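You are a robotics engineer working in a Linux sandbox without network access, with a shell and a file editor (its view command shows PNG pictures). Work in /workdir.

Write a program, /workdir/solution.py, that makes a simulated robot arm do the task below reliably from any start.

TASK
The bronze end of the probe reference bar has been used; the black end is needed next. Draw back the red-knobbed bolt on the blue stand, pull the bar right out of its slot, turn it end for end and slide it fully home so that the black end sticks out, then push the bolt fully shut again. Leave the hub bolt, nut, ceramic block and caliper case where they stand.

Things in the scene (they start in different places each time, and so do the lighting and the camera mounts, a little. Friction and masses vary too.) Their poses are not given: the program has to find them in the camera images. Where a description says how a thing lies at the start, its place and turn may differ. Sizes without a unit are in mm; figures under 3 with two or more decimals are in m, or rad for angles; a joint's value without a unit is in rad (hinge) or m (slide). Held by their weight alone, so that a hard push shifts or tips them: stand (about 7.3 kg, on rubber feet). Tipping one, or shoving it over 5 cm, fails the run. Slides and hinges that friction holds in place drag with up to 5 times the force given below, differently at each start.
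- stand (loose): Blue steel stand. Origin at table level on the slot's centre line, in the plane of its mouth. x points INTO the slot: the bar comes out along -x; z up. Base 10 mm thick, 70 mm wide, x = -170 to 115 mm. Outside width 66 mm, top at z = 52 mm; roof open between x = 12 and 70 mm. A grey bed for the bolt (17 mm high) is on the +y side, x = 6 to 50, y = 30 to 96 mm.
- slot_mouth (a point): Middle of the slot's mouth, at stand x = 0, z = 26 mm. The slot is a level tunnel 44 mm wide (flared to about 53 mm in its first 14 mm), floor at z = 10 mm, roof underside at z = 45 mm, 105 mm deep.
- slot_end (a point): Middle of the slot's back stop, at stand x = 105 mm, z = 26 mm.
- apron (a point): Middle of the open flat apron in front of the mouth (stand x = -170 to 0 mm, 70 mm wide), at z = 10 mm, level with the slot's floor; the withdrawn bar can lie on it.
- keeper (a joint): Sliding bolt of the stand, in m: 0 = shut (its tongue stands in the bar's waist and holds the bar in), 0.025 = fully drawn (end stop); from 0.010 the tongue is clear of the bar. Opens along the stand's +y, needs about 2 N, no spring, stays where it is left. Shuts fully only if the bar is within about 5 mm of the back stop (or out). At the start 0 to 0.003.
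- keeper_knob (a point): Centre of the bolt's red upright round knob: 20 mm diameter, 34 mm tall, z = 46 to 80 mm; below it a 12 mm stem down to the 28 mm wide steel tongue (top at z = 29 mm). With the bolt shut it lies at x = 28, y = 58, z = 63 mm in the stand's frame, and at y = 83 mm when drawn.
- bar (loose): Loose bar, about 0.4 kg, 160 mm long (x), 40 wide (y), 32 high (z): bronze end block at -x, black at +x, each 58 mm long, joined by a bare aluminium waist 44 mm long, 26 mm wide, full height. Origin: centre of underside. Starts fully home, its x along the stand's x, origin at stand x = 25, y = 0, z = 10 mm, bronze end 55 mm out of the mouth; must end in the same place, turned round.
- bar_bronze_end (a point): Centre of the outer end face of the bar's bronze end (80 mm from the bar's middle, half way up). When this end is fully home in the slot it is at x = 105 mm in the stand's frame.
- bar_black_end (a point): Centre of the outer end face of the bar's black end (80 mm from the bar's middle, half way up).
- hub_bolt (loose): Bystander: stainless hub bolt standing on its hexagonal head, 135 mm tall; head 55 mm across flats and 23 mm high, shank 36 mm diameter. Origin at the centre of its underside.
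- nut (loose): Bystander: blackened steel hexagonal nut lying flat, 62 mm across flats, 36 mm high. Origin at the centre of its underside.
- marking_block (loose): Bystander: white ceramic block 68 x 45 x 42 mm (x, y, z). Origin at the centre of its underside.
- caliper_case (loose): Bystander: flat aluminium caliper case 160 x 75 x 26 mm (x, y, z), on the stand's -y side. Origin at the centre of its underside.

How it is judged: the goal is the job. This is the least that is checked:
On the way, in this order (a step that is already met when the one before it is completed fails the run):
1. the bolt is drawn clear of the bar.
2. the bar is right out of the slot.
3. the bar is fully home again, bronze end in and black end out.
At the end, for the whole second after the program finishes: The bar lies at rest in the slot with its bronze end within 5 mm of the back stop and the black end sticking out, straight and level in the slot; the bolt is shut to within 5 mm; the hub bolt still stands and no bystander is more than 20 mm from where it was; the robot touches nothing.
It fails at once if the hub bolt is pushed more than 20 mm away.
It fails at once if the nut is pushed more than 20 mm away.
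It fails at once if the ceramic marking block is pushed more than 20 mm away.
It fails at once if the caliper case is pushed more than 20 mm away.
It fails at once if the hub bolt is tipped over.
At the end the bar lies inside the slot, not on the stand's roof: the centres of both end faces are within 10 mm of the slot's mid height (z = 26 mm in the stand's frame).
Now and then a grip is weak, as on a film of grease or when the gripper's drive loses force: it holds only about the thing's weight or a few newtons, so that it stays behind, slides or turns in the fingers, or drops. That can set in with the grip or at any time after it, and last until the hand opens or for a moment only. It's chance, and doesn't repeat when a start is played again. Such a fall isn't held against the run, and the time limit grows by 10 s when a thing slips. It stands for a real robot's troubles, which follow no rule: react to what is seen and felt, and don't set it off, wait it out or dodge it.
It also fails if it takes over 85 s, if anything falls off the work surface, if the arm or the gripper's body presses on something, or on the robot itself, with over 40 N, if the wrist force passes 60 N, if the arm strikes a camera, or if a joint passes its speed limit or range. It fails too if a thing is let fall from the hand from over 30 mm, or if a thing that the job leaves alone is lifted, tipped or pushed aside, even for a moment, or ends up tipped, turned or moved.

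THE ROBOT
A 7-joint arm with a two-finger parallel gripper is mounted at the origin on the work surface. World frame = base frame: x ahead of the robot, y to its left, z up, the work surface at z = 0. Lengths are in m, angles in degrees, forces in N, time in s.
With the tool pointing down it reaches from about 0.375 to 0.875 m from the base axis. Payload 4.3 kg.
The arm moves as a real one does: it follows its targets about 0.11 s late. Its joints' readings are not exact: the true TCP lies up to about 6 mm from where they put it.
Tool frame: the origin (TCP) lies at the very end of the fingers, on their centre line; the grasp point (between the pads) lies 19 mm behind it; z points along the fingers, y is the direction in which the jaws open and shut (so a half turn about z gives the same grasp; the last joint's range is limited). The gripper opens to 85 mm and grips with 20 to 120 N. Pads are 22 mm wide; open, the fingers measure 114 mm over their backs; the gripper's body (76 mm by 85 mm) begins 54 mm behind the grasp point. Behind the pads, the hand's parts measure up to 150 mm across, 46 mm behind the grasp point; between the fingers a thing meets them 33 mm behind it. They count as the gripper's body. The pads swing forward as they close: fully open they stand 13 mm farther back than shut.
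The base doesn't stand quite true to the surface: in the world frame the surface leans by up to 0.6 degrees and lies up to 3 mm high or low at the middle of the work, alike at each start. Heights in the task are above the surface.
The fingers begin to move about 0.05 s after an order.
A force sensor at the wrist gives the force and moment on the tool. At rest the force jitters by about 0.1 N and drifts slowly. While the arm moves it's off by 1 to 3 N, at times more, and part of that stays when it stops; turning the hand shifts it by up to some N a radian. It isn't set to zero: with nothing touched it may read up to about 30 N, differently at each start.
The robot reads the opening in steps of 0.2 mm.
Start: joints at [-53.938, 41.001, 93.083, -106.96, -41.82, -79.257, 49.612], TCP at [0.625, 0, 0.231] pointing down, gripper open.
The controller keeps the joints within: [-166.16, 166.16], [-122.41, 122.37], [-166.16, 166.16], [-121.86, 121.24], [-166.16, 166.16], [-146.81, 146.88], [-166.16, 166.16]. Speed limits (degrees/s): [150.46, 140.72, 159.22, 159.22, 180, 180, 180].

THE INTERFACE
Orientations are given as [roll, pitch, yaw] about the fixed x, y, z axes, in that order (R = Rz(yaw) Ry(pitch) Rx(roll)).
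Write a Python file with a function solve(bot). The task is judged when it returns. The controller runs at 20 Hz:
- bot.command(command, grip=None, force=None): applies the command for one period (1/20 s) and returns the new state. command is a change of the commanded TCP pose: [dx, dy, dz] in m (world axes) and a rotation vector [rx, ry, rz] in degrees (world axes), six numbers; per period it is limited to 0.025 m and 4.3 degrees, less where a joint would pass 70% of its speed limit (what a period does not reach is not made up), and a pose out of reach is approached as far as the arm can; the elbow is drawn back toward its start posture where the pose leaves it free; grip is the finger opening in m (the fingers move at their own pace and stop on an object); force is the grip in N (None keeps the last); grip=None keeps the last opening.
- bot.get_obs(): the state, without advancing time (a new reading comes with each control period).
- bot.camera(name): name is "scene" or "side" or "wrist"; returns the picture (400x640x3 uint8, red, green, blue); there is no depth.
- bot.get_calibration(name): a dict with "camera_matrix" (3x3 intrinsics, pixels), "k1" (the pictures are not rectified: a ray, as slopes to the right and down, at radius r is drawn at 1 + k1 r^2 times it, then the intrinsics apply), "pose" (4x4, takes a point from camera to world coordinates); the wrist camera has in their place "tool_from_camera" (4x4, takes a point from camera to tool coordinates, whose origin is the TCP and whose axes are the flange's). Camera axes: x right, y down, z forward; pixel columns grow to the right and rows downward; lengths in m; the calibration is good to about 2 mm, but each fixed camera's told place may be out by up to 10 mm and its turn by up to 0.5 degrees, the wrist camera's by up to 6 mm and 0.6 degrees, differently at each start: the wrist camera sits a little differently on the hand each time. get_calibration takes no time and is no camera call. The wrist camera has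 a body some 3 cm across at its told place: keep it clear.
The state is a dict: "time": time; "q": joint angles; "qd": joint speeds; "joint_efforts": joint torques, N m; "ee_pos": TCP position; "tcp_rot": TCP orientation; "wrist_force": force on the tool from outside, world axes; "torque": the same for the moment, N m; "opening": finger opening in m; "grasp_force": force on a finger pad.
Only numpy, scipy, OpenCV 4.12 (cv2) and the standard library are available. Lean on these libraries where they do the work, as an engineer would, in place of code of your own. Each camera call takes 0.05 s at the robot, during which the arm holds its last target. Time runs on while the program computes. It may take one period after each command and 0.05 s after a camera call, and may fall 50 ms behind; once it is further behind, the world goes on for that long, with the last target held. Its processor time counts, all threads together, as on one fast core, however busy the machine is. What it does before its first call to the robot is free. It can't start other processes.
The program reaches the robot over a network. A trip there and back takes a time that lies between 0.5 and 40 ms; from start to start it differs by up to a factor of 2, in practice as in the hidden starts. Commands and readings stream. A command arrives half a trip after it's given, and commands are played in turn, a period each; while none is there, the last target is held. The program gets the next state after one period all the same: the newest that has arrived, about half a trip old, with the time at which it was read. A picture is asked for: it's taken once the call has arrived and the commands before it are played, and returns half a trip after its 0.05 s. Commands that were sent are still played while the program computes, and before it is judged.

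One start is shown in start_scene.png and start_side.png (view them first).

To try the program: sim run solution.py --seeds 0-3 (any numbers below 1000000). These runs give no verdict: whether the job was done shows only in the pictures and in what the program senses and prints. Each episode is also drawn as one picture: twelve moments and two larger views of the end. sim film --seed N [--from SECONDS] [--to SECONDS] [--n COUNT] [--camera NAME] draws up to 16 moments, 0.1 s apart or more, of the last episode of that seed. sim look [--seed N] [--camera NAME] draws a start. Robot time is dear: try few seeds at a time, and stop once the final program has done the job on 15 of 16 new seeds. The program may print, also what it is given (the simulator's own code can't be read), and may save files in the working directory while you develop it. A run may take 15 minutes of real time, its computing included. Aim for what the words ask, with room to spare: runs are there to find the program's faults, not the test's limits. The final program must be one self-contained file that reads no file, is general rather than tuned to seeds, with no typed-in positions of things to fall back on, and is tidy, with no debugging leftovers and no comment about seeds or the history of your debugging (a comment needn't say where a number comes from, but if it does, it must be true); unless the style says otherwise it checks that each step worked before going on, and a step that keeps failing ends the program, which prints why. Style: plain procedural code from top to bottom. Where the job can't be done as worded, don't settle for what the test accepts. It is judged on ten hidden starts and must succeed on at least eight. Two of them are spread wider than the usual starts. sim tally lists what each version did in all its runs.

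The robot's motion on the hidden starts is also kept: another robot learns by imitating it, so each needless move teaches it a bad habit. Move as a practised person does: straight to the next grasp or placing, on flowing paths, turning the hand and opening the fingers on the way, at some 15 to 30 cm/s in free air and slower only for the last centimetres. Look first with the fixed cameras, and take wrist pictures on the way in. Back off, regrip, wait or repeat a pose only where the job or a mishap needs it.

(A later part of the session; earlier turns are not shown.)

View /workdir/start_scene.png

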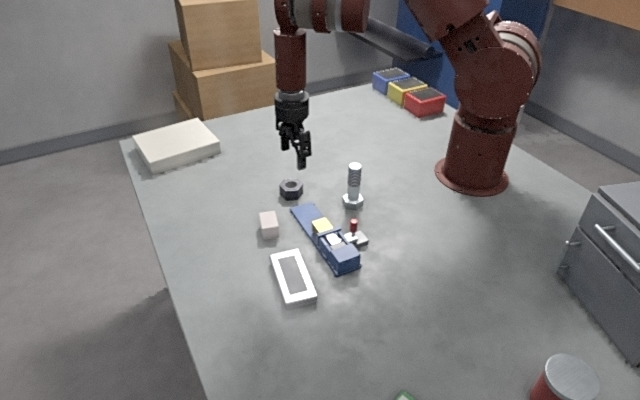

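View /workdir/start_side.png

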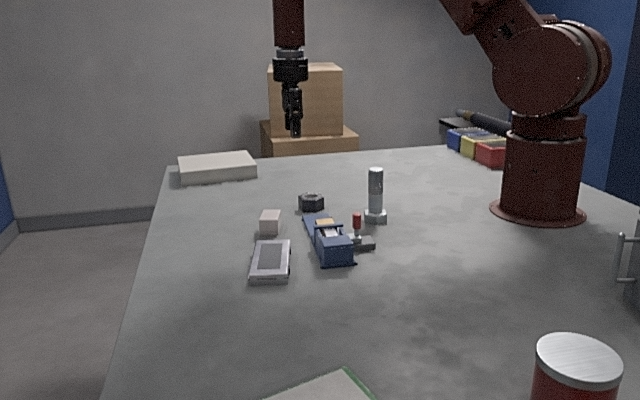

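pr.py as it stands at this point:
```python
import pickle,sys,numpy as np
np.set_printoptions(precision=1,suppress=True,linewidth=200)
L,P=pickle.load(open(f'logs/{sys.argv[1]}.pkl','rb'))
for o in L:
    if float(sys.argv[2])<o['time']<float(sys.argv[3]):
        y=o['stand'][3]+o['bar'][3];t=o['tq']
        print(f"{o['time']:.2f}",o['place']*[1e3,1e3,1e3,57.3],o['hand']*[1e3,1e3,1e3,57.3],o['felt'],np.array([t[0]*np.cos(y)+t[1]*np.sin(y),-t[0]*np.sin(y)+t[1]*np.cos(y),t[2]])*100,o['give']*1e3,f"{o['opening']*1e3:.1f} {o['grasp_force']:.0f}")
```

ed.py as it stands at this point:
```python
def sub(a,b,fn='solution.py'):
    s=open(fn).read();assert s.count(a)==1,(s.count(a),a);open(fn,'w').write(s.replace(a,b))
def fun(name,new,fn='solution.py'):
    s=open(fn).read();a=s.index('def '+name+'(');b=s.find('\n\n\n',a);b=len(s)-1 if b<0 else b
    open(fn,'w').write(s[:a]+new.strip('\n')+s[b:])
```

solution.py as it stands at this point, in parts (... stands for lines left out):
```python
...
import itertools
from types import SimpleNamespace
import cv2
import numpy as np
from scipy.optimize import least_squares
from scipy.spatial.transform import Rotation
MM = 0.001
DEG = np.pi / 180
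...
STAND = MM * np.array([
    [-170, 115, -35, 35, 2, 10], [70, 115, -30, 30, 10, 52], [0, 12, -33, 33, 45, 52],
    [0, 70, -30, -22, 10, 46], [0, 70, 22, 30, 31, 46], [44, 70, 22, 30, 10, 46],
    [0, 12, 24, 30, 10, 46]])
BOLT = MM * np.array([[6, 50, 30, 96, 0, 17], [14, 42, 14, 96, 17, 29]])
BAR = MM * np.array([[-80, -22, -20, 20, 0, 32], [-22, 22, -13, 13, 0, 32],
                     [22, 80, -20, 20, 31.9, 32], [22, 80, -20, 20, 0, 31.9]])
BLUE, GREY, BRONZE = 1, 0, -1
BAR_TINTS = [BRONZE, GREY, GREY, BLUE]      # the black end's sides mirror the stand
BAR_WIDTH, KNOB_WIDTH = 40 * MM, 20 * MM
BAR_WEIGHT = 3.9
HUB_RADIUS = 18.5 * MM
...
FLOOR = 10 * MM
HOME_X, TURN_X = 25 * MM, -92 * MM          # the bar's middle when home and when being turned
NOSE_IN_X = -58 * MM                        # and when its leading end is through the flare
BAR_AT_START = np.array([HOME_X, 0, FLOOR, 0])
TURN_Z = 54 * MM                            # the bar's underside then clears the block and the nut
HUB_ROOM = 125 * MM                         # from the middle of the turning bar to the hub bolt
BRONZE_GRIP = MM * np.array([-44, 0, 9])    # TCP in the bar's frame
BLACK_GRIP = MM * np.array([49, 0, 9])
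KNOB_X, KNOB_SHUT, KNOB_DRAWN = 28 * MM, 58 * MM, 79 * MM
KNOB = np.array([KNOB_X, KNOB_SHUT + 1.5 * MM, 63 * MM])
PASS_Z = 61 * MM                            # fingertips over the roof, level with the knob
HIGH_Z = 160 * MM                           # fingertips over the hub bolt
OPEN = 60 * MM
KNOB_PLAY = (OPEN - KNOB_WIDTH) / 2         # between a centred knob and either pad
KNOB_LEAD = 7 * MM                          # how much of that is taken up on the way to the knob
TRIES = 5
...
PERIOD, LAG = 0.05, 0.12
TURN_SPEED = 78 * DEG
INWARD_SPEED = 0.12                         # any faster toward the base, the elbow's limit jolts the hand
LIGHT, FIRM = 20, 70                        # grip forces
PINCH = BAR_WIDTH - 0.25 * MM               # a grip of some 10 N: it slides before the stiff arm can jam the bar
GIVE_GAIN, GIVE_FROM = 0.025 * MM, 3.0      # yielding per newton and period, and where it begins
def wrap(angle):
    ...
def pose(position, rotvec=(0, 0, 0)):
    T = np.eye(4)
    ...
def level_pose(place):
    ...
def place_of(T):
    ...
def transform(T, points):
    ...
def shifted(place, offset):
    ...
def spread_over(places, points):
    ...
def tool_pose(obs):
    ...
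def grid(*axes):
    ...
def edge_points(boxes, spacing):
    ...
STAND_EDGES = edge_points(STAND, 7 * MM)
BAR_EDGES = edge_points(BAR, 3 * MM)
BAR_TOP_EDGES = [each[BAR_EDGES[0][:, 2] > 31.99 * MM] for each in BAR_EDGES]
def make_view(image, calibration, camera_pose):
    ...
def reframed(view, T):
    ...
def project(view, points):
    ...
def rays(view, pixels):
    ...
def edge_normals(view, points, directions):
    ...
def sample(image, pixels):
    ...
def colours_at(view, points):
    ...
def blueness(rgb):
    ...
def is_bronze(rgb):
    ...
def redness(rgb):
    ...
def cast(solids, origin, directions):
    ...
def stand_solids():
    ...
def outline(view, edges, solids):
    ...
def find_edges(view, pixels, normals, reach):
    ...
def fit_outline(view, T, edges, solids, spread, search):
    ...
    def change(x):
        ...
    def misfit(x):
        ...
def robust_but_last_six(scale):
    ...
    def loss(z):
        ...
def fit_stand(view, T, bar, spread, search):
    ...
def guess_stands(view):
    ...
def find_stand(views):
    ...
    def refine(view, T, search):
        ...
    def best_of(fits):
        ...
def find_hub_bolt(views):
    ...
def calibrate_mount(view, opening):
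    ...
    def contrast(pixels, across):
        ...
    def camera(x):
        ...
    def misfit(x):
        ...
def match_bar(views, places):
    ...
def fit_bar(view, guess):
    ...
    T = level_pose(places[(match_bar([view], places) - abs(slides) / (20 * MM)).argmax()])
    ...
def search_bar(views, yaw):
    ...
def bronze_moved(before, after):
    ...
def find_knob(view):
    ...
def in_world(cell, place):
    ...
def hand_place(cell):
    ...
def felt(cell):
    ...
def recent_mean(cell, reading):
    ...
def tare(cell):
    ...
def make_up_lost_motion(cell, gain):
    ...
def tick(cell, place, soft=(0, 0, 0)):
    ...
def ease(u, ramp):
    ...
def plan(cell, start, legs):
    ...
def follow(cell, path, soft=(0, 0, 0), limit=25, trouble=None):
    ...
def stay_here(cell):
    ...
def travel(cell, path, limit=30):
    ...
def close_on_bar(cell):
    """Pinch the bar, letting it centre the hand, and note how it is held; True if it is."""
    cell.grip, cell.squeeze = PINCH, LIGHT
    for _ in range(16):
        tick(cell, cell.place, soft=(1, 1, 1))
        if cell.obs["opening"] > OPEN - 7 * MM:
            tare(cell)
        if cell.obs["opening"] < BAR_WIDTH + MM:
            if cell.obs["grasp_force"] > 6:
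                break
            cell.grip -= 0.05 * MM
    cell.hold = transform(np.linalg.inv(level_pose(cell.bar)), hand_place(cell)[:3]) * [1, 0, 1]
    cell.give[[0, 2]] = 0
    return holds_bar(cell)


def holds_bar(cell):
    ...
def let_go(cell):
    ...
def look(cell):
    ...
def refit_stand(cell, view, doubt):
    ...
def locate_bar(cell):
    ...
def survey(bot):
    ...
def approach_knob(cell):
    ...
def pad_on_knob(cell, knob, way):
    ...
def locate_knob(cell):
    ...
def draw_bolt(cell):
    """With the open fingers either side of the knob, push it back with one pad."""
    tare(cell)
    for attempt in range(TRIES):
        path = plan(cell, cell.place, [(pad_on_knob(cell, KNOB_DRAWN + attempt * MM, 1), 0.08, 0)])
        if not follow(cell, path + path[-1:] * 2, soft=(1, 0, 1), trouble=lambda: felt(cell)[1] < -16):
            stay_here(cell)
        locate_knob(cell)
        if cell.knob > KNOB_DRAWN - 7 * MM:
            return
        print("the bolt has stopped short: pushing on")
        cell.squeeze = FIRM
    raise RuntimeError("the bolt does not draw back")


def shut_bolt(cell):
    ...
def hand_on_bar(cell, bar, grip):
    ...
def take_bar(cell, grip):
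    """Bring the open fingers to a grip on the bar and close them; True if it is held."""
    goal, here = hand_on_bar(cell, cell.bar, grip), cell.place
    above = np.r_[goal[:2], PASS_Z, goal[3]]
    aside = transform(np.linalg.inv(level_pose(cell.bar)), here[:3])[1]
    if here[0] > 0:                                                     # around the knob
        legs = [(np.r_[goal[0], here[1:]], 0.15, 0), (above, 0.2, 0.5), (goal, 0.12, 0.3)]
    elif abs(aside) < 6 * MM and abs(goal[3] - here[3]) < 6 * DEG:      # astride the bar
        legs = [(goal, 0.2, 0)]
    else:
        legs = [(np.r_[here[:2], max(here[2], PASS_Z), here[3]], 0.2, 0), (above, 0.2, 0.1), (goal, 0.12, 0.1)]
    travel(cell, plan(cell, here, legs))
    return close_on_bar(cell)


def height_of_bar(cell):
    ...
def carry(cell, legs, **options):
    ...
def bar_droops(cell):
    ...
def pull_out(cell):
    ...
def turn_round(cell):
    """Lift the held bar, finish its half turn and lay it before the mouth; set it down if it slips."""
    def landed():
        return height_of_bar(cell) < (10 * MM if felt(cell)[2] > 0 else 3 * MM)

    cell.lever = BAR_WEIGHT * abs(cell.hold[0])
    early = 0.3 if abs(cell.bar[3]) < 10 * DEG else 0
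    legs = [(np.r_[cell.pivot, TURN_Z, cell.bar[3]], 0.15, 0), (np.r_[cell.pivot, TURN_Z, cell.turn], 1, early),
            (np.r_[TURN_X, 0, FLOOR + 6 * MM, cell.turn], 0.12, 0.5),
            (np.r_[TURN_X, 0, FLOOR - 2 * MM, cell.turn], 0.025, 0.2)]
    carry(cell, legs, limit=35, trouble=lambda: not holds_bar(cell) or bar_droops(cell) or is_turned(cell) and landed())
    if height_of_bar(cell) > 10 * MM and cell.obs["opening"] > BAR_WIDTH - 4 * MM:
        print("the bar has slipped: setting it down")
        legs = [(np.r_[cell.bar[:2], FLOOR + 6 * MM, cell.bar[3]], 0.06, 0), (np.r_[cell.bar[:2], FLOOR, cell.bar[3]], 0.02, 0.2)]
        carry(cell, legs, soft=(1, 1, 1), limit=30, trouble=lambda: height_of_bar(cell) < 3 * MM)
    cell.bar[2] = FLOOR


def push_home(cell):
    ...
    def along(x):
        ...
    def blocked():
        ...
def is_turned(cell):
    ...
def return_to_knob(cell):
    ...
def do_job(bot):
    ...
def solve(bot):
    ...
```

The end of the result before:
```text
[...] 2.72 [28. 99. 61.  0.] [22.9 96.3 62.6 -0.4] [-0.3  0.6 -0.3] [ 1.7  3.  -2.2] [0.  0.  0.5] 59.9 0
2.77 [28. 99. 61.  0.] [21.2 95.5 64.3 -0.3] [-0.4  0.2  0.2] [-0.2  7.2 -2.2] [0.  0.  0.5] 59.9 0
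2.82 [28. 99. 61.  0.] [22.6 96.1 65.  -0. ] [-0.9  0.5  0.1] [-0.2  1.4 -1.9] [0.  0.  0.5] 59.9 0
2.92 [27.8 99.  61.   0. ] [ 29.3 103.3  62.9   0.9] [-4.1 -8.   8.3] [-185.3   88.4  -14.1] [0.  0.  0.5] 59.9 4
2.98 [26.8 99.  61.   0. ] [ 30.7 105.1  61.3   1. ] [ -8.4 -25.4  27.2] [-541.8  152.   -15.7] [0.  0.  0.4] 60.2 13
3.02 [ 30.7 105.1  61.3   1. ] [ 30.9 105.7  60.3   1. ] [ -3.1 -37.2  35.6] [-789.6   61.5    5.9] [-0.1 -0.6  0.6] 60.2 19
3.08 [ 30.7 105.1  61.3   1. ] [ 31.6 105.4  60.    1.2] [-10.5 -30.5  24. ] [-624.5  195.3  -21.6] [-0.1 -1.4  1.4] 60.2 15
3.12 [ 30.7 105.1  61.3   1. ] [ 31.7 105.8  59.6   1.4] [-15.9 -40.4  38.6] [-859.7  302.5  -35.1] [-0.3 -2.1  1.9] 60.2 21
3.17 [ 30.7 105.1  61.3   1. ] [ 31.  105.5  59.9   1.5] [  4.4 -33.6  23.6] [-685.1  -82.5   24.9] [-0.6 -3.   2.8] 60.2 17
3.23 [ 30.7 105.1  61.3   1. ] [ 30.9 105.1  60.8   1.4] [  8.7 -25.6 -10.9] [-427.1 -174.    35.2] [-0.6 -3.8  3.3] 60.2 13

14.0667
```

```bash
cd /workdir; python3 - <<'E'
import pickle,numpy as np
np.set_printoptions(precision=1,suppress=True,linewidth=200)
L,P=pickle.load(open('logs/17.pkl','rb'))
print(L[0]['stand'])
for o in L:
    if 1.2<o['time']<3.3: print(round(o['time'],2),o['q'],o['qd'],o['ee_pos']*1e3)
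E
python3 pr.py 18 11.5 14.2
```

```text
[ 0.6  0.1 -0.   1.1]
1.27 [ -46.9   51.1   97.9 -114.4  -51.5  -80.3   14.2] [  9.1  12.   -0.   -7.2 -10.6   0.  -17.6] [606.   93.2 168.3]
1.32 [ -46.5   51.6   97.8 -114.7  -52.   -80.3   13. ] [  7.7  10.1  -1.4  -5.7  -9.4  -0.1 -31.3] [604.5  97.3 164.2]
1.37 [ -46.1   52.2   97.7 -115.   -52.6  -80.3   11.4] [  9.6  12.   -6.1  -6.9 -16.6   1.5 -30.3] [603.8 100.2 159.4]
1.42 [ -45.5   52.8   97.2 -115.4  -53.6  -80.1   10. ] [ 11.7  15.2 -11.9  -9.2 -23.8   7.7 -24.1] [604.  103.  152.3]
1.47 [ -44.9   53.7   96.5 -115.9  -54.9  -79.6    9. ] [ 12.4  17.4 -17.3 -10.7 -26.   12.3 -15.2] [604.5 106.1 142.7]
1.52 [ -44.3   54.5   95.5 -116.4  -56.2  -78.9    8.5] [ 11.6  18.1 -21.  -10.5 -24.6  13.5  -6.7] [604.2 108.5 131.3]
1.57 [ -43.8   55.4   94.4 -116.9  -57.3  -78.3    8.3] [ 10.1  17.2 -22.6  -9.3 -22.4  13.1  -0.4] [603.1 109.9 119.1]
1.62 [ -43.3   56.3   93.3 -117.4  -58.4  -77.6    8.3] [  8.7  15.7 -22.6  -7.5 -21.1  12.9  -0. ] [601.8 110.1 107.3]
1.67 [ -42.9   57.    92.2 -117.7  -59.5  -77.     8.4] [  7.5  14.3 -21.5  -5.7 -20.6  12.4   3.5] [601.1 109.8  96.5]
1.72 [ -42.5   57.7   91.1 -117.9  -60.5  -76.4    8.6] [  6.7  12.6 -19.6  -4.2 -19.4  11.5   4.4] [600.9 109.5  86.7]
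1.77 [ -42.2   58.3   90.2 -118.1  -61.4  -75.8    8.8] [  5.8  10.6 -16.9  -3.3 -16.7  10.    3.9] [601.  109.1  78.3]
1.82 [ -42.    58.7   89.5 -118.3  -62.1  -75.4    9. ] [  4.8   8.1 -13.6  -2.5 -12.6   8.7   3.1] [601.  109.   71.3]
1.87 [ -41.8   59.1   88.9 -118.4  -62.6  -75.     9.1] [ 3.8  5.2 -9.9 -1.9 -8.   6.7  1.8] [600.8 109.2  66.1]
1.92 [ -41.6   59.3   88.5 -118.4  -62.9  -74.7    9.2] [ 2.6  2.  -6.2 -1.4 -3.7  4.7  0.8] [600.3 109.5  62.7]
1.97 [ -41.5   59.3   88.2 -118.5  -63.   -74.5    9.2] [ 1.5 -0.2 -2.9 -0.7 -0.5  3.3  0.1] [599.9 109.8  61.2]
2.02 [ -41.4   59.3   88.1 -118.5  -63.   -74.4    9.2] [ 1.  -0.8 -1.1 -0.4  0.   2.6  0. ] [599.7 110.5  60.7]
2.07 [ -41.4   59.2   88.1 -118.5  -63.   -74.2    9.2] [ 0.6 -1.8 -0.7 -0.3 -0.   2.8 -0. ] [599.9 111.1  60.9]
2.12 [ -41.4   59.1   88.  -118.6  -63.   -74.1    9.2] [ 0.5 -2.8 -1.3 -1.  -0.   3.4  0.3] [600.2 111.6  61.3]
2.17 [ -41.3   58.9   88.  -118.7  -63.   -73.9    9.3] [ 0.7 -3.6 -2.  -2.5  0.   4.3  2.7] [600.2 111.9  61.6]
2.22 [ -41.3   58.7   87.8 -118.8  -63.   -73.6    9.5] [ 1.  -4.5 -2.5 -4.8 -0.   5.6  3.9] [599.6 112.1  61.7]
2.27 [ -41.2   58.5   87.7 -119.1  -63.   -73.3    9.7] [ 1.3 -5.7 -3.  -7.2  2.2  7.3  5.8] [598.  112.5  61.6]
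2.32 [ -41.2   58.1   87.6 -119.6  -62.8  -72.9   10. ] [ 1.9 -7.  -3.3 -9.5  4.8  9.3  6.7] [594.9 113.6  61.2]
2.37 [ -41.1   57.7   87.4 -120.1  -62.5  -72.4   10.3] [  2.8  -9.3  -4.7 -11.3   6.4  12.7   6.6] [590.7 115.3  60.7]
2.42 [ -40.9   57.2   87.  -120.7  -62.2  -71.6   10.6] [  4.5 -13.2  -8.7 -11.4   7.5  18.6   4.2] [586.2 117.4  60.3]
2.47 [ -40.6   56.4   86.4 -121.2  -61.7  -70.4   10.7] [  8.5 -20.7 -18.3  -9.5  11.   29.5   0.2] [582.3 119.7  59.9]
2.52 [ -40.    55.1   85.1 -121.6  -61.   -68.6   10.6] [ 15.1 -31.6 -34.   -6.3  19.1  45.5  -7.9] [578.5 122.5  59.4]
2.57 [ -39.1   53.3   83.1 -121.8  -59.8  -66.    10. ] [ 21.  -39.7 -46.8  -2.7  25.   53.  -14.5] [574.9 125.   58.8]
2.62 [ -38.    51.2   80.6 -121.9  -58.6  -63.5    9.3] [ 22.4 -40.  -48.5  -0.1  23.1  45.5 -13.1] [572.5 125.3  58.9]
2.67 [ -36.9   49.4   78.4 -121.9  -57.6  -61.7    8.8] [ 18.7 -32.4 -38.1  -0.1  16.3  26.4  -7.3] [571.3 122.7  60.1]
2.72 [ -36.2   48.1   76.9 -121.9  -57.   -60.8    8.5] [ 12.  -20.  -21.1   0.    8.4   9.3  -4.9] [570.5 118.8  61.9]
2.77 [ -35.7   47.4   76.3 -121.9  -56.8  -60.6    8.3] [ 5.  -6.8 -4.1  0.1  1.4  0.7 -2.7] [570.5 116.9  63.7]
2.82 [ -35.6   47.3   76.4 -121.9  -56.8  -60.6    8.2] [-0.1  2.7  5.  -0.1  0.  -0.  -1.2] [570.6 118.5  64.4]
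2.92 [ -35.7   48.1   77.1 -121.9  -56.8  -60.6    8.2] [-0.4  7.8  4.7  0.  -0.1  0.  -0.1] [568.8 126.6  62.2]
2.98 [ -35.7   48.4   77.2 -121.9  -56.8  -60.6    8.2] [-0.8  5.3  1.3  0.2 -0.2  0.9  0.4] [567.8 128.7  60.7]
3.02 [ -35.7   48.6   77.2 -121.8  -56.8  -60.6    8.1] [-0.1  0.8 -1.   0.4  0.1  2.4 -3.4] [567.4 129.1  59.6]
3.08 [ -35.6   48.5   77.  -121.8  -56.8  -60.2    7.8] [  4.6  -5.4  -9.7   0.2   2.4  11.9 -10.7] [568.  129.6  59.3]
3.12 [ -35.3   48.1   76.3 -121.8  -56.5  -59.6    7.3] [  7.7  -9.8 -15.2   0.6   6.8  12.2  -7.4] [567.7 129.9  59. ]
3.17 [ -35.    47.6   75.6 -121.8  -56.2  -59.1    6.9] [  5.7  -8.7 -11.3   1.7   5.9   8.3  -6.7] [567.6 129.1  59.2]
3.23 [ -34.8   47.2   75.2 -121.7  -55.9  -58.8    6.7] [ 2.5 -5.1 -4.1  1.9  5.4  2.6 -3.3] [567.9 128.8  60.2]
11.54 [-109.9  -47.5   19.  -115.1] [-107.4  -44.9   18.4 -114.9] [0.6 0.3 0.5] [ 3.8 -0.8 -0.2] [0. 0. 0.] 59.9 0
11.59 [-109.9  -47.5   19.  -115.1] [-107.6  -44.7   17.8 -115. ] [0.4 0.2 0.2] [ 5.6  0.9 -1. ] [0. 0. 0.] 59.9 0
11.64 [-109.9  -47.5   19.  -115.1] [-107.8  -45.3   17.5 -115. ] [-0.1 -0.4 -0.3] [-1.   0.6  0.2] [0. 0. 0.] 56.5 0
11.69 [-109.9  -47.5   19.  -115.1] [-108.   -46.1   17.5 -115. ] [ 0.2 -0.3 -0.1] [1.6 1.6 0.2] [0. 0. 0.] 49.3 0
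11.74 [-109.9  -47.5   19.  -115.1] [-108.5  -46.9   17.7 -115.1] [ 0.3 -0.4 -0.3] [ 3.1  1.4 -2. ] [0. 0. 0.] 41.8 0
11.79 [-109.9  -47.5   19.  -115.1] [-109.   -47.4   18.1 -115.2] [ 0.1  0.  -3. ] [-5.2  3.4 -1.5] [0. 0. 0.] 40.0 9
11.90 [-109.7  -47.1   18.3 -115.1] [-109.7  -47.7   18.7 -115.2] [-0.2 -0.2 -3.8] [-0.1 13.3  1. ] [0. 0. 0.] 40.0 9
11.95 [-109.7  -47.    19.4 -115.1] [-109.8  -47.8   18.8 -115.2] [ 0.3 -0.2 -4. ] [-3.7  9.  -1. ] [0. 0. 0.] 40.0 9
12.00 [-109.8  -47.    22.3 -115.1] [-110.1  -47.9   18.8 -115.2] [ 0.2  0.3 -4.2] [ 4.8  1.  -3.6] [0. 0. 0.] 40.0 9
12.05 [-109.9  -47.    27.2 -115.1] [-110.3  -48.    19.1 -115.2] [-0.1 -0.1 -4.2] [-0.4 12.4 -1.1] [0. 0. 0.] 40.0 8
12.10 [-110.   -46.9   33.7 -115.1] [-110.7  -47.8   20.  -115.2] [-0.3 -0.2 -5.7] [ 0.  26.5 -0.7] [0. 0. 0.] 39.7 24
12.15 [-110.1  -46.9   41.1 -115.1] [-110.8  -47.6   22.5 -115.1] [-0.7 -0.4 -5.9] [ 3.1 29.8 -0.2] [0. 0. 0.] 39.7 24
12.20 [-110.2  -46.8   48.3 -115.1] [-110.   -46.7   27.2 -115.1] [-0.7  0.2 -5.9] [ 1.8 25.   1.7] [0. 0. 0.] 39.7 24
12.25 [-110.3  -46.8   54.5 -115.1] [-108.8  -45.9   34.  -115.1] [ 0.4  0.5 -4.3] [-1.4 19.1 -0.1] [0. 0. 0.] 38.8 78
12.30 [-110.4  -46.8   58.8 -115.1] [-108.1  -45.7   42.4 -115.1] [ 0.8  1.1 -4.1] [-2.9 15.4 -2.1] [0. 0. 0.] 38.8 78
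12.35 [-110.5  -46.8   61.2 -115.1] [-108.4  -46.4   51.3 -115. ] [ 0.6 -0.2 -4.4] [-2.6 16.8 -0.1] [0. 0. 0.] 38.8 78
12.40 [-110.5  -46.7   62.  -115.1] [-109.6  -47.9   59.2 -115.1] [ 0.5 -0.5 -2.8] [-1.7 18.3 -0.6] [0. 0. 0.] 38.8 78
12.45 [-110.5  -46.7   62.1 -115.1] [-111.1  -49.3   64.9 -115.1] [-0.3 -1.1 -3.6] [-0.3 23.  -0.6] [0. 0. 0.] 38.8 78
12.50 [-110.4  -46.8   62.1 -115. ] [-112.4  -50.    67.5 -115.2] [-0.4 -1.1 -3.1] [ 1.7 26.2 -0.9] [0. 0. 0.] 38.8 78
12.55 [-110.1  -46.9   62.1 -114.6] [-113.   -49.9   67.6 -115.2] [-1.  -0.2 -4.6] [ 7.3 24.6 -0.7] [0. 0. 0.] 38.8 78
12.60 [-109.4  -47.2   62.1 -113.5] [-112.7  -49.4   66.7 -115.1] [-0.2 -0.3 -4.4] [ 2.7 22.4 -1.3] [0. 0. 0.] 38.8 78
12.65 [-108.1  -47.8   62.1 -111.8] [-112.1  -48.6   65.2 -114.7] [-0.4 -0.6 -4.2] [-1.  24.9 -0.8] [0. 0. 0.] 38.8 78
12.70 [-106.3  -48.4   62.1 -109.2] [-111.3  -47.6   63.4 -113.9] [ 0.6 -0.3 -5.2] [ 1.7 21.7 -1.1] [0. 0. 0.] 38.8 78
12.75 [-104.   -49.2   62.1 -106.1] [-110.1  -46.9   61.9 -112.5] [-0.7 -0.  -5.5] [ 4.6 18.4 -1.6] [0. 0. 0.] 38.8 78
12.80 [-101.3  -49.9   62.1 -102.4] [-108.7  -47.3   61.3 -110.3] [-0.7  0.3 -5.1] [ 6.9 20.2  0.4] [0. 0. 0.] 38.8 78
12.85 [-98.4 -50.4  62.1 -98.5] [-106.9  -48.7   61.4 -107.4] [-0.8  0.3 -5.6] [ 6.8 22.6 -1.6] [0. 0. 0.] 38.8 78
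12.90 [-95.5 -50.7  62.1 -94.6] [-104.5  -50.3   61.8 -104.1] [ 0.1 -1.5 -5. ] [ 7.4 24.1 -0.8] [0. 0. 0.] 38.8 78
12.95 [-92.5 -50.9  62.1 -90.7] [-101.4  -51.6   62.2 -100.4] [ 0.4 -1.6 -4.3] [ 7.  24.1  0.6] [0. 0. 0.] 38.8 78
13.00 [-89.6 -50.8  62.1 -86.8] [-97.9 -52.4  62.3 -96.5] [ 0.4 -0.5 -4.8] [ 4.3 23.7  0.4] [0. 0. 0.] 38.8 78
13.05 [-86.6 -50.5  62.1 -82.9] [-94.5 -52.7  62.3 -92.6] [-0.2 -0.6 -4.7] [ 4.9 23.3 -1. ] [0. 0. 0.] 38.8 78
13.10 [-83.7 -50.1  62.1 -79. ] [-91.2 -52.6  62.1 -88.7] [-0.1  0.1 -5. ] [ 4.8 21.8 -0.4] [0. 0. 0.] 38.8 78
13.15 [-80.8 -49.4  62.1 -75.1] [-88.1 -52.2  61.9 -84.8] [-0.1 -0.9 -5.1] [ 5.7 22.2 -1.8] [0. 0. 0.] 38.8 78
13.20 [-78.  -48.5  62.1 -71.2] [-85.2 -51.7  61.7 -80.9] [ 0.7  0.6 -5.1] [ 5.4 23.1 -2.8] [0. 0. 0.] 38.8 78
13.25 [-75.2 -47.5  62.1 -67.3] [-82.4 -51.   61.7 -77. ] [-0.1  1.1 -5.2] [ 4.8 22.3 -1. ] [0. 0. 0.] 38.8 78
13.30 [-72.5 -46.3  62.1 -63.4] [-79.6 -50.3  61.7 -73.1] [-1.   1.6  0. ] [ 1.1  1.7 -2.6] [0. 0. 0.] 41.5 0
13.35 [-69.9 -44.9  62.1 -59.5] [-76.8 -49.4  61.8 -69.2] [-0.5  0.6  1.9] [1.1 0.6 0.4] [0. 0. 0.] 42.0 0
13.47 [-69.9 -44.9  62.1 -59.5] [-70.7 -46.9  62.  -61.6] [ 0.5 -0.2  0.2] [-2.1 -0.9 -1.7] [0. 0. 0.] 42.0 0
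13.52 [-69.9 -44.9  61.8 -59.5] [-69.  -46.2  61.8 -60.5] [ 0.4  0.6 -0.5] [-2.2  2.7 -1. ] [0. 0. 0.] 42.0 0
13.57 [-69.9 -44.9  61.1 -59.5] [-68.6 -45.8  61.6 -60. ] [ 0.5  1.  -0.5] [ 0.3 -0.9 -1.5] [0. 0. 0.] 42.0 0
13.62 [-69.9 -44.9  59.9 -59.5] [-68.7 -45.6  61.5 -59.8] [ 0.2  0.4 -0.2] [-1.6 -0.  -1.4] [0. 0. 0.] 42.0 0
13.67 [-69.9 -44.9  58.1 -59.5] [-69.6 -45.3  61.1 -59.8] [0.4 0.4 0.2] [ 1.5  2.3 -2.4] [0. 0. 0.] 42.0 0
13.72 [-69.9 -44.9  55.8 -59.5] [-71.2 -44.9  60.3 -59.8] [0.2 1.  0.2] [ 0.9 -0.4 -2.1] [0. 0. 0.] 42.0 0
13.77 [-69.9 -44.9  53.1 -59.5] [-72.7 -44.9  59.1 -59.9] [-0.3  1.1  0.8] [ 2.1 -1.4 -1.8] [0. 0. 0.] 42.0 0
13.82 [-69.9 -44.9  50.1 -59.5] [-73.9 -45.   57.5 -59.9] [-0.4  0.3  0.5] [ 1.3  0.4 -3.3] [0. 0. 0.] 42.0 0
13.87 [-69.9 -44.9  47.1 -59.5] [-74.5 -45.1  55.3 -59.8] [-0.3  0.9  0.5] [ 1.5 -0.2 -3.2] [0. 0. 0.] 42.0 0
13.92 [-69.9 -44.9  44.1 -59.5] [-74.4 -44.9  52.5 -59.7] [0.4 0.3 0.1] [ 1.8  0.4 -2.3] [0. 0. 0.] 42.0 0
13.97 [-69.9 -44.9  41.1 -59.5] [-73.8 -44.7  49.2 -59.7] [ 0.4  0.9 -0.1] [ 1.7  0.2 -2.2] [0. 0. 0.] 42.0 0
14.02 [-69.9 -44.9  38.1 -59.5] [-72.6 -44.5  45.6 -59.6] [0.8 1.2 0.7] [ 2.3 -0.3 -3. ] [0. 0. 0.] 42.0 0
14.07 [-69.9 -44.9  35.1 -59.5] [-71.4 -44.5  42.  -59.6] [0.4 2.2 2.2] [ 13.6 -13.   -4.2] [0. 0. 0.] 42.0 1
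```

```bash
cd /workdir; python3 - <<'E'
import pickle,numpy as np,os
for k in range(17):
    L,P=pickle.load(open(f'logs/{k}.pkl','rb'))
    s=[(round(o['time'],2),round(o['opening']*1e3,1),round(o['grasp_force'],1),round(o['bar'][2]*1e3)) for o in L if o['bar'][2]>.025 and o['grasp_force']<15]
    print(k,round(L[-1]['time'],1),len(s),s[:6],s[-3:])
E
sim tally | tail -30
```

```text
0 6.3 0 [] []
1 16.0 0 [] []
2 10.1 0 [] []
3 10.9 0 [] []
4 16.5 0 [] []
5 18.2 0 [] []
6 16.4 0 [] []
7 18.9 0 [] []
8 21.4 0 [] []
9 17.6 0 [] []
10 18.8 0 [] []
11 18.4 0 [] []
12 17.2 0 [] []
13 16.1 0 [] []
14 16.2 0 [] []
15 16.6 0 [] []
16 17.0 0 [] []
version 1, cap.py: 32 runs, on seeds 0-7,100-123; peak wrist force 0 N, highest fall 0 mm, largest shift of a thing to be left alone 0 mm
version 2, exp1.py: 1 runs, on seeds 3; peak wrist force 2 N, highest fall 0 mm, largest shift of a thing to be left alone 0 mm
version 3, dev.py: 1 runs, on seeds 3; peak wrist force 36 N, highest fall 0 mm, largest shift of a thing to be left alone 0 mm
version 4, exp2.py: 1 runs, on seeds 3; peak wrist force 25 N, highest fall 0 mm, largest shift of a thing to be left alone 0 mm
version 5, dev.py: 1 runs, on seeds 3; peak wrist force 31 N, highest fall 0 mm, largest shift of a thing to be left alone 0 mm
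version 6, dev.py: 2 runs, on seeds 1-2; peak wrist force 64 N, highest fall 0 mm, largest shift of a thing to be left alone 0 mm
version 7, dev.py: 2 runs, on seeds 1-2; peak wrist force 32 N, highest fall 0 mm, largest shift of a thing to be left alone 0 mm
version 8, dev.py: 3 runs, on seeds 5-7; peak wrist force 38 N, highest fall 0 mm, largest shift of a thing to be left alone 0 mm
version 9, dev.py: 4 runs, on seeds 8-11; peak wrist force 45 N, highest fall 0 mm, largest shift of a thing to be left alone 0 mm
version 10, dev.py: 4 runs, on seeds 9-12; peak wrist force 37 N, highest fall 0 mm, largest shift of a thing to be left alone 0 mm
version 11, dev.py: 2 runs, on seeds 2-3; peak wrist force 71 N, highest fall 31 mm, largest shift of a thing to be left alone 1 mm
The program as it stands hasn't run.
```

```bash
cd /workdir; cat > e.py <<'E'
from ed import *
sub("28 * MM, 58 * MM, 79 * MM","28 * MM, 58 * MM, 76 * MM\nKNOB_CLEAR = 71 * MM                        # from here on the tongue is well clear of the bar")
sub("KNOB_DRAWN + attempt * MM, 1), 0.08, 0)]","KNOB_DRAWN + 2 * MM * attempt, 1), 0.06, 0)]")
sub("if cell.knob > KNOB_DRAWN - 7 * MM:","if cell.knob > KNOB_CLEAR:")
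sub("legs = [(np.r_[goal[0], here[1:]], 0.15, 0), (above, 0.2, 0.5), (goal, 0.12, 0.3)]",
    "legs = [(np.r_[goal[0], here[1] - KNOB_PLAY, here[2:]], 0.15, 0), (above, 0.2, 0.5), (goal, 0.12, 0.3)]")
fun('holds_bar','''
def holds_bar(cell, force=3):
    pressing = max(obs["grasp_force"] for obs in cell.recent[-3:]) > force
    return pressing and abs(cell.obs["opening"] - BAR_WIDTH) < 4 * MM
''')
sub("    cell.hold = transform(","    cell.pinch = cell.grip\n    cell.hold = transform(")
fun('carry','''
def carry(cell, legs, firm_above=7 * MM, **options):
    """Move the held bar along legs of its own places, gripping firmly only while it is off the apron.

    The gripper doesn't let up when told a smaller force, only when told a wider opening.
    """
    for bar in plan(cell, cell.bar, legs):
        if min(bar[2] - FLOOR, height_of_bar(cell)) > firm_above:
            cell.grip, cell.squeeze = 0.0, FIRM
        elif bar[2] > max(cell.bar[2], FLOOR + firm_above):
            cell.grip = 0.0
        elif cell.squeeze == FIRM:
            cell.grip, cell.squeeze = cell.pinch, LIGHT
        cell.bar = bar
        if not follow(cell, [hand_on_bar(cell, bar, cell.hold)], **options):
            return False
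    return True
''')
sub('''    if height_of_bar(cell) > 10 * MM and cell.obs["opening"] > BAR_WIDTH - 4 * MM:
        print("the bar has slipped: setting it down")
        legs = [(np.r_[cell.bar[:2], FLOOR + 6 * MM, cell.bar[3]], 0.06, 0), (np.r_[cell.bar[:2], FLOOR, cell.bar[3]], 0.02, 0.2)]
        carry(cell, legs, soft=(1, 1, 1), limit=30, trouble=lambda: height_of_bar(cell) < 3 * MM)
''','''    if height_of_bar(cell) > 10 * MM:
        print("the bar has slipped")
        legs = [(np.r_[cell.bar[:2], FLOOR + 6 * MM, cell.bar[3]], 0.06, 0),
                (np.r_[cell.bar[:2], FLOOR, cell.bar[3]], 0.02, 0.2)]
        carry(cell, legs, firm_above=22 * MM, soft=(1, 1, 1), limit=30,
              trouble=lambda: not holds_bar(cell, 0.5) or height_of_bar(cell) < 3 * MM)
''')
E
python3 e.py; (cat solution.py wrap.txt; echo "TODO=[('turn',100,.042),('push',-.01,.0403)]"; cat inj.txt) > dev.py; sim run dev.py --seeds 2-3 | grep -v drawn
```

```text
seed 2: ran (23.1 s, 0.12 s of it while the program computed)
  peaks (forces smoothed over 0.04 s; joint_speed as a share of its limit): {'wrist_N': 25.3, 'joint_speed': 0.4}
  printed:
    stand [646.1  53.7  -0.   62.9] pivot [-92.   0.] turn -180 yaw0 63
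    2.98 find_knob 75.8 hand [26.9 97.1 63.1  0.7] F [-6.2 -8.7  7.6] open 59.9 4N
    4.58 close_on_bar True hand [-20.1   0.3  17.4  -0. ] F [-0.7  0.4 -2.3] open 40.0 9N
    5.95 fit_bar [-94.1  -0.3  11.9  -0.3] hand [-139.    -0.6   19.4   -0.3] F [-0.2  0.3 -2.4] open 40.0 9N
    5.95 pull_out True hand [-139.    -0.6   19.4   -0.3] F [-0.2  0.3 -2.4] open 40.0 9N
    INJECT ('turn', 100, 0.042) 7.65
    7.81 droop picture True 0.082
    the bar has slipped
    7.91 turn_round None hand [ -81.9   44.7   62.5 -103.7] F [-2.4  0.   0.7] open 42.0 0N
    8.12 fit_bar [-85.6  23.5  10.  -96. ] hand [ -79.1   43.    62.3 -104.3] F [-1.7 -0.4  0.8] open 59.9 0N
    the bar is not turned yet: taking it again
    9.72 close_on_bar True hand [-81.3  67.7  18.3 -96. ] F [ 0.2 -0.6 -2.5] open 40.0 8N
    9.78 fit_bar [-85.7  21.1  10.9 -95.6] hand [-80.9  67.2  19.2 -95.9] F [-0.5  0.2 -2.6] open 40.0 9N
    9.78 pull_out True hand [-80.9  67.2  19.2 -95.9] F [-0.5  0.2 -2.6] open 40.0 9N
    10.50 droop picture False 0.036
    12.40 turn_round None hand [ -47.4   -0.7   21.3 -180. ] F [ 0.2  1.8 -2.5] open 39.7 15N
    12.67 fit_bar [ -94.7   -2.2   10.8 -180. ] hand [ -47.3   -1.8   17.2 -180. ] F [-0.4  1.5  0.8] open 59.9 0N
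    13.82 close_on_bar True hand [-143.8   -3.    19.5 -180. ] F [-2.1 -0.4  3.9] open 40.0 10N
    INJECT ('push', -0.01, 0.0403) 15.12
    16.32 push_home False hand [ -14.3    0.    20.7 -179.9] F [-0.  -0.1  0. ] open 40.4 12N
    16.53 fit_bar [-13.2  -0.6  10.7 179.9] hand [ -15.2    0.2   20.9 -180.1] F [-0.  -0.1 -0. ] open 59.7 0N
    the bar is not home yet: taking it again
    17.33 close_on_bar True hand [ -68.9   -0.2   19.5 -180.6] F [-1.  -0.2  3.4] open 40.0 9N
    17.98 push_home True hand [ -32.8    0.3   20.4 -179.8] F [-11.4  -0.2  -1.3] open 40.0 9N
    21.75 find_knob 58.8 hand [  31.4   50.3  111.2 -180.2] F [-0.6  0.3  1. ] open 59.9 0N
    done: the bar is home with its black end out and the bolt is shut
    log 20 maxF (27, 21.13) maxqd (0.4, 11.7) q7 -11 164
seed 3: stopped at 9.83 s: the force at the wrist passed 60 N (9.83 s, 0.17 s of it while the program computed)
  peaks (forces smoothed over 0.04 s; joint_speed as a share of its limit): {'wrist_N': 88.72, 'joint_speed': 0.6}
  printed:
    stand [586.1 -33.2  -1.2  96.6] pivot [-92.   -7.4] turn 180 yaw0 -83
    3.22 find_knob 76.0 hand [  25.9   97.6   60.8 -179.9] F [-4.6 -5.2  0.7] open 59.9 2N
    4.82 close_on_bar True hand [ -16.6   -1.    16.8 -179.9] F [ 0.3 -0.  -3.4] open 40.0 14N
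    6.18 fit_bar [-93.6  -1.4  12.    0.1] hand [-134.4   -2.6   18.3 -180. ] F [-0.7  0.4 -2.4] open 40.0 10N
    6.18 pull_out True hand [-134.4   -2.6   18.3 -180. ] F [-0.7  0.4 -2.4] open 40.0 10N
    INJECT ('turn', 100, 0.042) 7.93
    8.15 droop picture True 0.408
    the bar has slipped
    8.20 turn_round None hand [-76.7 -49.5  63.6 -70.1] F [1.1 1.4 0. ] open 42.0 0N
    8.41 fit_bar None hand [-76.1 -51.7  62.2 -68.6] F [0.9 0.3 0.3] open 59.7 0N
    8.41 search_bar [-95.  -36.   10.  109.1] hand [-76.1 -51.7  62.2 -68.6] F [0.9 0.3 0.3] open 59.7 0N
    8.41 fit_bar [-95.1 -47.7   9.2 106.5] hand [-76.1 -51.7  62.2 -68.6] F [0.9 0.3 0.3] open 59.7 0N
    the bar is not turned yet: taking it again
    log 19 maxF (78, 9.82) maxqd (0.51, 1.7) q7 18 117
2 run
```

```bash
cd /workdir; python3 pr.py 19 8.3 10; python3 pr.py 20 19.8 22; sim film --seed 3 --from 7.7 --to 9.8 --n 12; ls -t *.png | head -3
```

```text
8.35 [-76.6 -46.1  60.8 -68.4] [-74.3 -48.6  63.  -68.4] [1.3 0.1 0.4] [-1.9  2.2 -3.1] [ 0.  0. -0.] 52.7 0
8.72 [-76.6 -46.1  60.8 -68.4] [-77.9 -50.2  61.  -68.7] [1.5 0.4 0.1] [-2.5  0.9 -2.1] [ 0.  0. -0.] 59.9 0
8.77 [-76.6 -46.1  60.8 -68.4] [-77.9 -50.3  61.  -68.7] [1.5 0.3 0. ] [-3.7 -0.  -2.1] [ 0.  0. -0.] 59.9 0
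8.82 [-76.6 -46.1  60.9 -68.4] [-78.  -50.4  61.  -68.6] [1.4 0.2 0. ] [-1.3  1.4 -0.6] [ 0.  0. -0.] 59.9 0
8.87 [-76.6 -46.1  61.  -68.4] [-78.  -50.4  61.  -68.7] [ 1.4  0.3 -0. ] [-3.2  2.7 -1.8] [ 0.  0. -0.] 59.9 0
8.92 [-76.7 -46.3  61.  -68.4] [-77.9 -50.3  61.  -68.6] [1.1 0.1 0.2] [-2.1  2.2 -1.3] [ 0.  0. -0.] 59.9 0
8.97 [-76.9 -47.6  61.  -68.5] [-77.7 -49.7  60.7 -68.6] [ 1.1 -0.3 -0.1] [-2.6  1.  -2. ] [ 0.  0. -0.] 59.9 0
9.02 [-77.3 -50.9  61.  -68.9] [-77.3 -49.   60.4 -68.5] [ 1.4  0.2 -0.1] [-4.2 -0.2 -2.2] [ 0.  0. -0.] 59.9 0
9.07 [-78.  -56.3  61.  -69.6] [-77.2 -48.9  60.3 -68.5] [1.4 0.2 0.3] [-1.4 -0.4 -2.1] [ 0.  0. -0.] 59.9 0
9.12 [-79.  -63.4  61.  -70.4] [-76.9 -49.6  60.2 -68.6] [ 1.2  0.6 -0.2] [-4.4 -3.1 -2.3] [ 0.  0. -0.] 59.9 0
9.17 [-80.  -71.1  61.  -71.3] [-76.9 -52.4  60.3 -69. ] [1.9 0.7 0.8] [-7.2 -5.6 -1.8] [ 0.  0. -0.] 59.9 0
9.22 [-81.  -78.4  61.  -72.2] [-77.8 -57.5  60.6 -69.7] [2.2 1.2 0.4] [-6.2 -4.8 -0.4] [ 0.  0. -0.] 59.9 0
9.27 [-81.8 -84.2  61.  -72.8] [-79.3 -64.8  61.  -70.6] [1.9 1.3 0.1] [-4.8 -1.4 -1.3] [ 0.  0. -0.] 59.9 0
9.32 [-82.3 -87.9  61.  -73.3] [-80.9 -73.4  61.2 -71.6] [-0.2  0.9  0.4] [-0.6 -0.4 -3.4] [ 0.  0. -0.] 59.9 0
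9.37 [-82.6 -89.6  60.9 -73.5] [-81.9 -81.6  61.1 -72.5] [1.5 0.3 0.5] [ 1.3  4.6 -1.4] [ 0.  0. -0.] 59.9 0
9.42 [-82.6 -89.9  60.4 -73.5] [-82.3 -87.9  60.8 -73.1] [1.7 0.4 0.5] [ 1.7  7.  -2.7] [ 0.  0. -0.] 59.9 0
9.47 [-82.6 -89.9  59.  -73.5] [-82.  -91.6  60.3 -73.5] [ 0.7 -0.6  0.7] [ 2.4  7.5 -2. ] [ 0.  0. -0.] 59.9 0
9.52 [-82.6 -89.9  56.2 -73.5] [-81.1 -92.8  59.7 -73.6] [ 1.  -0.4  0.5] [ 0.4  4.3 -2.5] [ 0.  0. -0.] 59.9 0
9.57 [-82.6 -89.9  52.2 -73.5] [-81.  -92.8  59.2 -73.6] [1.2 0.  0.9] [-3.   2.3 -1.6] [ 0.  0. -0.] 59.9 0
9.62 [-82.6 -89.9  47.  -73.5] [-82.  -92.5  58.3 -73.6] [1.5 0.3 0.9] [-3.2  0.8 -0.3] [ 0.  0. -0.] 59.9 0
9.67 [-82.6 -89.9  41.2 -73.5] [-83.8 -91.6  56.2 -73.6] [0.8 0.3 1.5] [-0.5 -1.2 -0.6] [ 0.  0. -0.] 59.9 0
9.72 [-82.6 -89.9  35.3 -73.5] [-85.3 -91.1  52.3 -73.6] [0.7 0.5 0.9] [ 0.5 -0.9 -2.3] [ 0.  0. -0.] 59.9 0
9.77 [-82.6 -89.9  29.8 -73.5] [-85.7 -91.   46.6 -73.6] [ 1.4 -0.1  1.4] [-1.2  1.1 -1.9] [ 0.  0. -0.] 59.9 0
9.82 [-82.6 -89.9  25.2 -73.5] [-85.5 -90.9  39.7 -73.6] [-3.1  5.7 77.5] [ 380.7 -107.9  -20. ] [ 0.  0. -0.] 60.2 42
19.83 [  28.    68.7   61.  -180. ] [  29.8   70.    58.5 -179.9] [-0.3  0.3 -0. ] [-3.1 -4.  -0.7] [-0.  0.  0.] 59.9 0
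19.88 [  28.    68.2   61.  -180. ] [  29.5   70.    58.5 -179.9] [-0.4  0.6  0.1] [-2.7 -6.   1.3] [-0.  0.  0.] 59.9 0
19.93 [  28.    66.9   61.  -180. ] [  29.4   70.1   58.6 -179.9] [-0.4  0.3 -0.2] [-2.9 -3.1  1. ] [-0.  0.  0.] 59.9 0
19.98 [  28.    64.7   61.  -180. ] [  28.8   69.9   58.6 -179.9] [-0.3  0.3 -0.2] [-2.3 -4.6  0.5] [-0.  0.  0.] 59.9 0
20.03 [  28.    61.6   61.  -180. ] [  27.6   69.6   58.7 -180. ] [-0.4  0.8  0.3] [-5.  -7.2  1.1] [-0.  0.  0.] 59.9 0
20.08 [  28.    57.9   61.  -180. ] [  25.7   68.4   59.  -179.9] [-0.7  1.2 -0.3] [-6.3 -5.5 -0. ] [-0.  0.  0.] 59.9 0
20.13 [  28.    53.9   61.  -180. ] [  24.1   65.4   59.9 -180. ] [-0.7  0.7 -0.2] [-6.3 -8.9  0.7] [-0.  0.  0.] 59.9 0
20.18 [  28.    50.1   61.  -180. ] [  23.4   60.9   61.  -180.1] [-0.1  0.6  0.1] [-4.3 -9.4  0.3] [-0.  0.  0.] 59.9 0
20.23 [  28.    46.9   61.  -180. ] [  23.8   55.8   61.9 -180.2] [-4.9  9.2 -7. ] [-155.9 -118.7   22.2] [-0.  0.  0.] 59.9 5
20.28 [  28.    44.6   61.  -180. ] [  24.2   51.3   62.  -180.3] [-9.1  9.3 -5.7] [-155.7 -170.9   30.8] [-0.   0.  -0.1] 59.9 5
20.33 [  28.    43.1   61.  -180. ] [  24.5   47.8   61.6 -180.4] [-8.8  8.7  5.6] [-187.9 -153.2   27.3] [-0.2  0.  -0.2] 59.9 5
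20.38 [  28.    42.4   61.  -180. ] [  25.    45.    61.  -180.5] [-5.7  8.9  8. ] [-190.7  -99.5   16.9] [-0.3  0.  -0.1] 59.9 5
20.43 [  28.    42.1   61.  -180. ] [  25.5   43.2   60.5 -180.6] [-4.7  9.   7.8] [-184.3  -79.3   14.3] [-0.4  0.   0. ] 59.9 4
20.48 [  28.    41.7   61.  -180. ] [  25.7   42.3   60.2 -180.6] [-2.7  9.   9.1] [-187.9  -49.6    9. ] [-0.5  0.   0.1] 59.9 4
20.53 [  28.    41.2   61.  -180. ] [  25.6   42.1   60.1 -180.6] [-0.8  8.9  8.8] [-185.5  -11.2    3.6] [-0.5  0.   0.3] 59.9 4
20.58 [  28.    40.6   61.  -180. ] [  25.6   42.2   60.2 -180.5] [0.2 7.2 6.4] [-146.1    6.5   -1.6] [-0.5  0.   0.4] 59.9 3
20.63 [  28.   40.   61. -180.] [  25.6   42.1   60.3 -180.5] [0.4 7.7 3.6] [-143.     4.8   -0.5] [-0.5  0.   0.5] 59.9 4
20.68 [  28.    39.3   61.  -180. ] [  25.6   41.8   60.6 -180.4] [ 1.1  9.1 -2.5] [-153.5   14.3   -0.6] [-0.5  0.   0.5] 59.9 4
20.73 [  28.    38.7   61.  -180. ] [  25.6   41.4   60.8 -180.4] [ 0.7  9.3 -9.3] [-133.9   12.3   -1.7] [-0.5  0.   0.5] 59.9 4
20.78 [  28.   38.   61. -180.] [  25.6   40.8   61.1 -180.4] [  0.4   9.1 -10.1] [-130.5    5.     0.8] [-0.5  0.   0.4] 59.9 4
20.83 [  28.    37.4   61.  -180. ] [  25.6   40.2   61.1 -180.4] [ 0.   9.3 -9.9] [-131.2    3.     1.1] [-0.5  0.   0.2] 59.9 4
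20.88 [  28.    36.7   61.  -180. ] [  25.6   39.5   61.  -180.4] [-0.5  9.1 -7.3] [-137.5   -1.7    1.8] [-0.5  0.   0. ] 59.9 4
20.93 [  28.    36.1   61.  -180. ] [  25.6   38.9   60.8 -180.4] [-0.4  9.  -2.8] [-154.    -4.2    0.5] [-0.5  0.  -0.1] 59.9 4
20.98 [  28.    35.4   61.  -180. ] [  25.5   38.    60.7 -180.4] [-0.5  8.9  0.8] [-166.9   -9.     4.4] [-0.5  0.  -0.1] 59.9 4
21.03 [  28.    34.8   61.  -180. ] [  25.6   37.3   60.6 -180.4] [-0.4 10.   3.5] [-186.8  -14.1    4. ] [-0.5  0.  -0.1] 59.9 5
21.08 [  28.    34.2   61.  -180. ] [  25.6   36.7   60.6 -180.4] [-0.5 18.6  7.6] [-357.6  -14.1    3. ] [-0.5  0.  -0.1] 59.9 9
21.13 [  25.6   39.7   60.7 -180.4] [  25.6   36.5   60.6 -180.4] [-0.3 24.9 11.1] [-482.8    1.6    3.7] [0. 0. 0.] 60.2 12
21.18 [  25.7   40.    61.8 -180.4] [  25.6   36.5   60.6 -180.4] [-0.4 24.2 10.6] [-467.5   -7.     4.6] [0. 0. 0.] 60.2 12
21.23 [  25.8   40.6   64.3 -180.4] [  25.4   36.6   60.8 -180.5] [ 3.8 17.   0.7] [-298.4   65.6   -7.7] [0. 0. 0.] 60.2 8
21.28 [  26.    41.7   68.6 -180.4] [  25.2   36.9   61.3 -180.6] [ 1.6  7.4 -7.7] [-102.8   22.3   -3.4] [0. 0. 0.] 59.9 3
21.33 [  26.3   43.2   74.5 -180.4] [  25.    37.3   62.8 -180.6] [-0.2  0.7 -0. ] [-2.8 -5.8 -0.1] [0. 0. 0.] 59.9 0
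21.38 [  26.7   44.9   81.5 -180.4] [  25.2   37.8   65.6 -180.8] [-0.2  0.1 -1.2] [ 1.3 -6.7  0.5] [0. 0. 0.] 59.9 0
21.43 [  27.1   46.7   88.7 -180.4] [  25.4   39.1   70.4 -180.8] [-0.9 -0.7 -0.9] [ 0.2 -7.2  0.3] [0. 0. 0.] 59.9 0
21.48 [  27.4   48.3   95.2 -180.4] [  25.2   41.7   77.1 -180.8] [-0.7  0.2 -1. ] [-1.1 -6.7  1.9] [0. 0. 0.] 59.9 0
21.53 [  27.7   49.6  100.4 -180.4] [  25.7   44.7   85.1 -180.7] [-0.9  0.2 -0.6] [-3.9 -8.1  0.4] [0. 0. 0.] 59.9 0
21.58 [  27.9   50.5  103.8 -180.4] [  27.2   47.1   93.6 -180.6] [-1.5  1.1  0.1] [-4.2 -6.6 -0. ] [0. 0. 0.] 59.9 0
21.63 [  28.    50.9  105.5 -180.4] [  28.9   48.6  101.4 -180.4] [-0.2  2.   0.2] [-7.3 -3.3  0.8] [0. 0. 0.] 59.9 0
21.68 [  28.    51.   106.  -180.4] [  30.2   49.2  107.2 -180.3] [-0.7  1.6  1.9] [-5.8 -4.4 -0.1] [0. 0. 0.] 59.9 0
picture: /workdir/pics/part_1_3.png
b.png
a.png
c.png
```

View /workdir/pics/part_1_3.png

```bash
cd /workdir; cat ov.py; python3 - <<'E'
import pickle
L,P=pickle.load(open('logs/19.pkl','rb'));print([(i,round(p[0],2)) for i,p in enumerate(P)])
E
```

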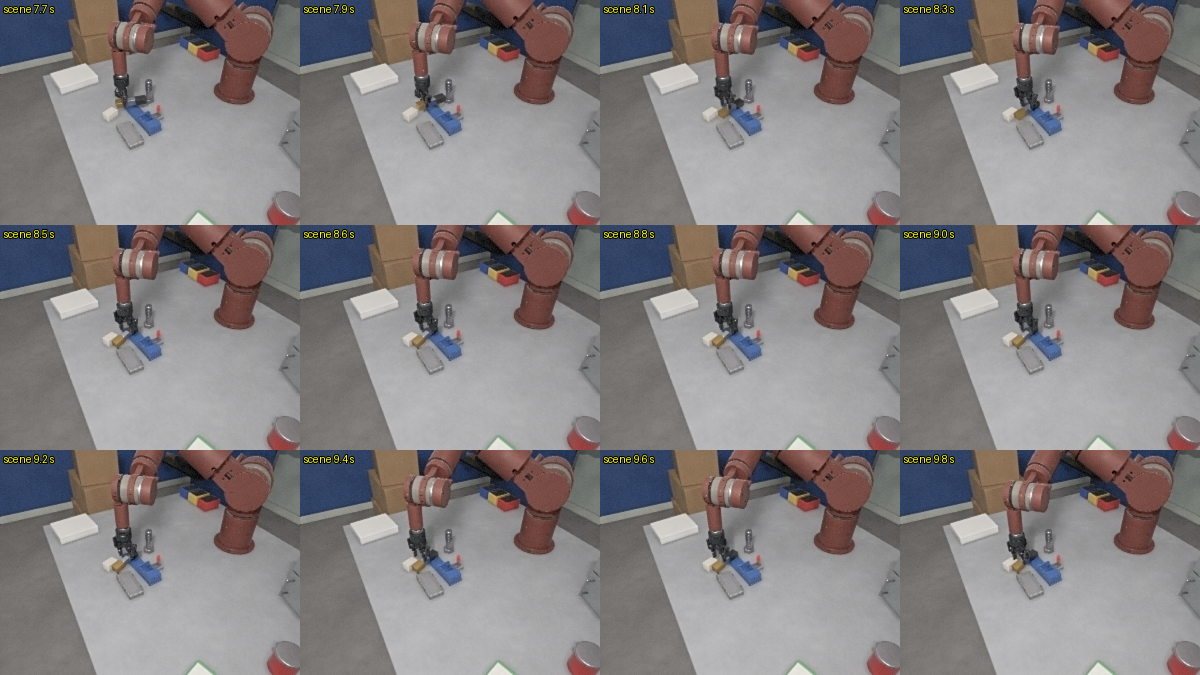

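```text
from solution import *
import pickle,sys
ims=[]
for a in sys.argv[1:]:
    k,i,*b=a.split(':');L,P=pickle.load(open(f'logs/{k}.pkl','rb'));t,im,K,k1,T,bar=P[int(i)]
    v=SimpleNamespace(image=im.astype('f'),K=K,k1=k1,T=T)
    if b:bar=np.array([float(b[0])*MM,float(b[1])*MM,FLOOR,float(b[2])*DEG])
    Z=cv2.resize((255*(im[:,:,::-1]/255.)**.7).astype(np.uint8),None,fx=2,fy=2);S=stand_solids()+[(level_pose(bar),BAR,BAR_TINTS)]
    for Q,c in((edge_points(STAND,.002)[0],(0,255,0)),(transform(level_pose(bar),edge_points(BAR,.002)[0]),(0,0,255))):
        Q=Q[cast(S,T[:3,3],Q-T[:3,3])[1]>.998]
        for u in project(v,Q):cv2.circle(Z,tuple(np.int32(u*2+1)),1,c,-1)
    cv2.putText(Z,f'{k} {t:.2f}',(330,30),0,1,(0,255,255),2);ims.append(Z[:,320:960])
ims+=[ims[0]*0]*(-len(ims)%3)
cv2.imwrite('b.png',np.vstack([np.hstack(ims[i:i+3]) for i in range(0,len(ims),3)]))
[(0, 1.45), (1, 3.22), (2, 6.18), (3, 8.15), (4, 8.41)]
```

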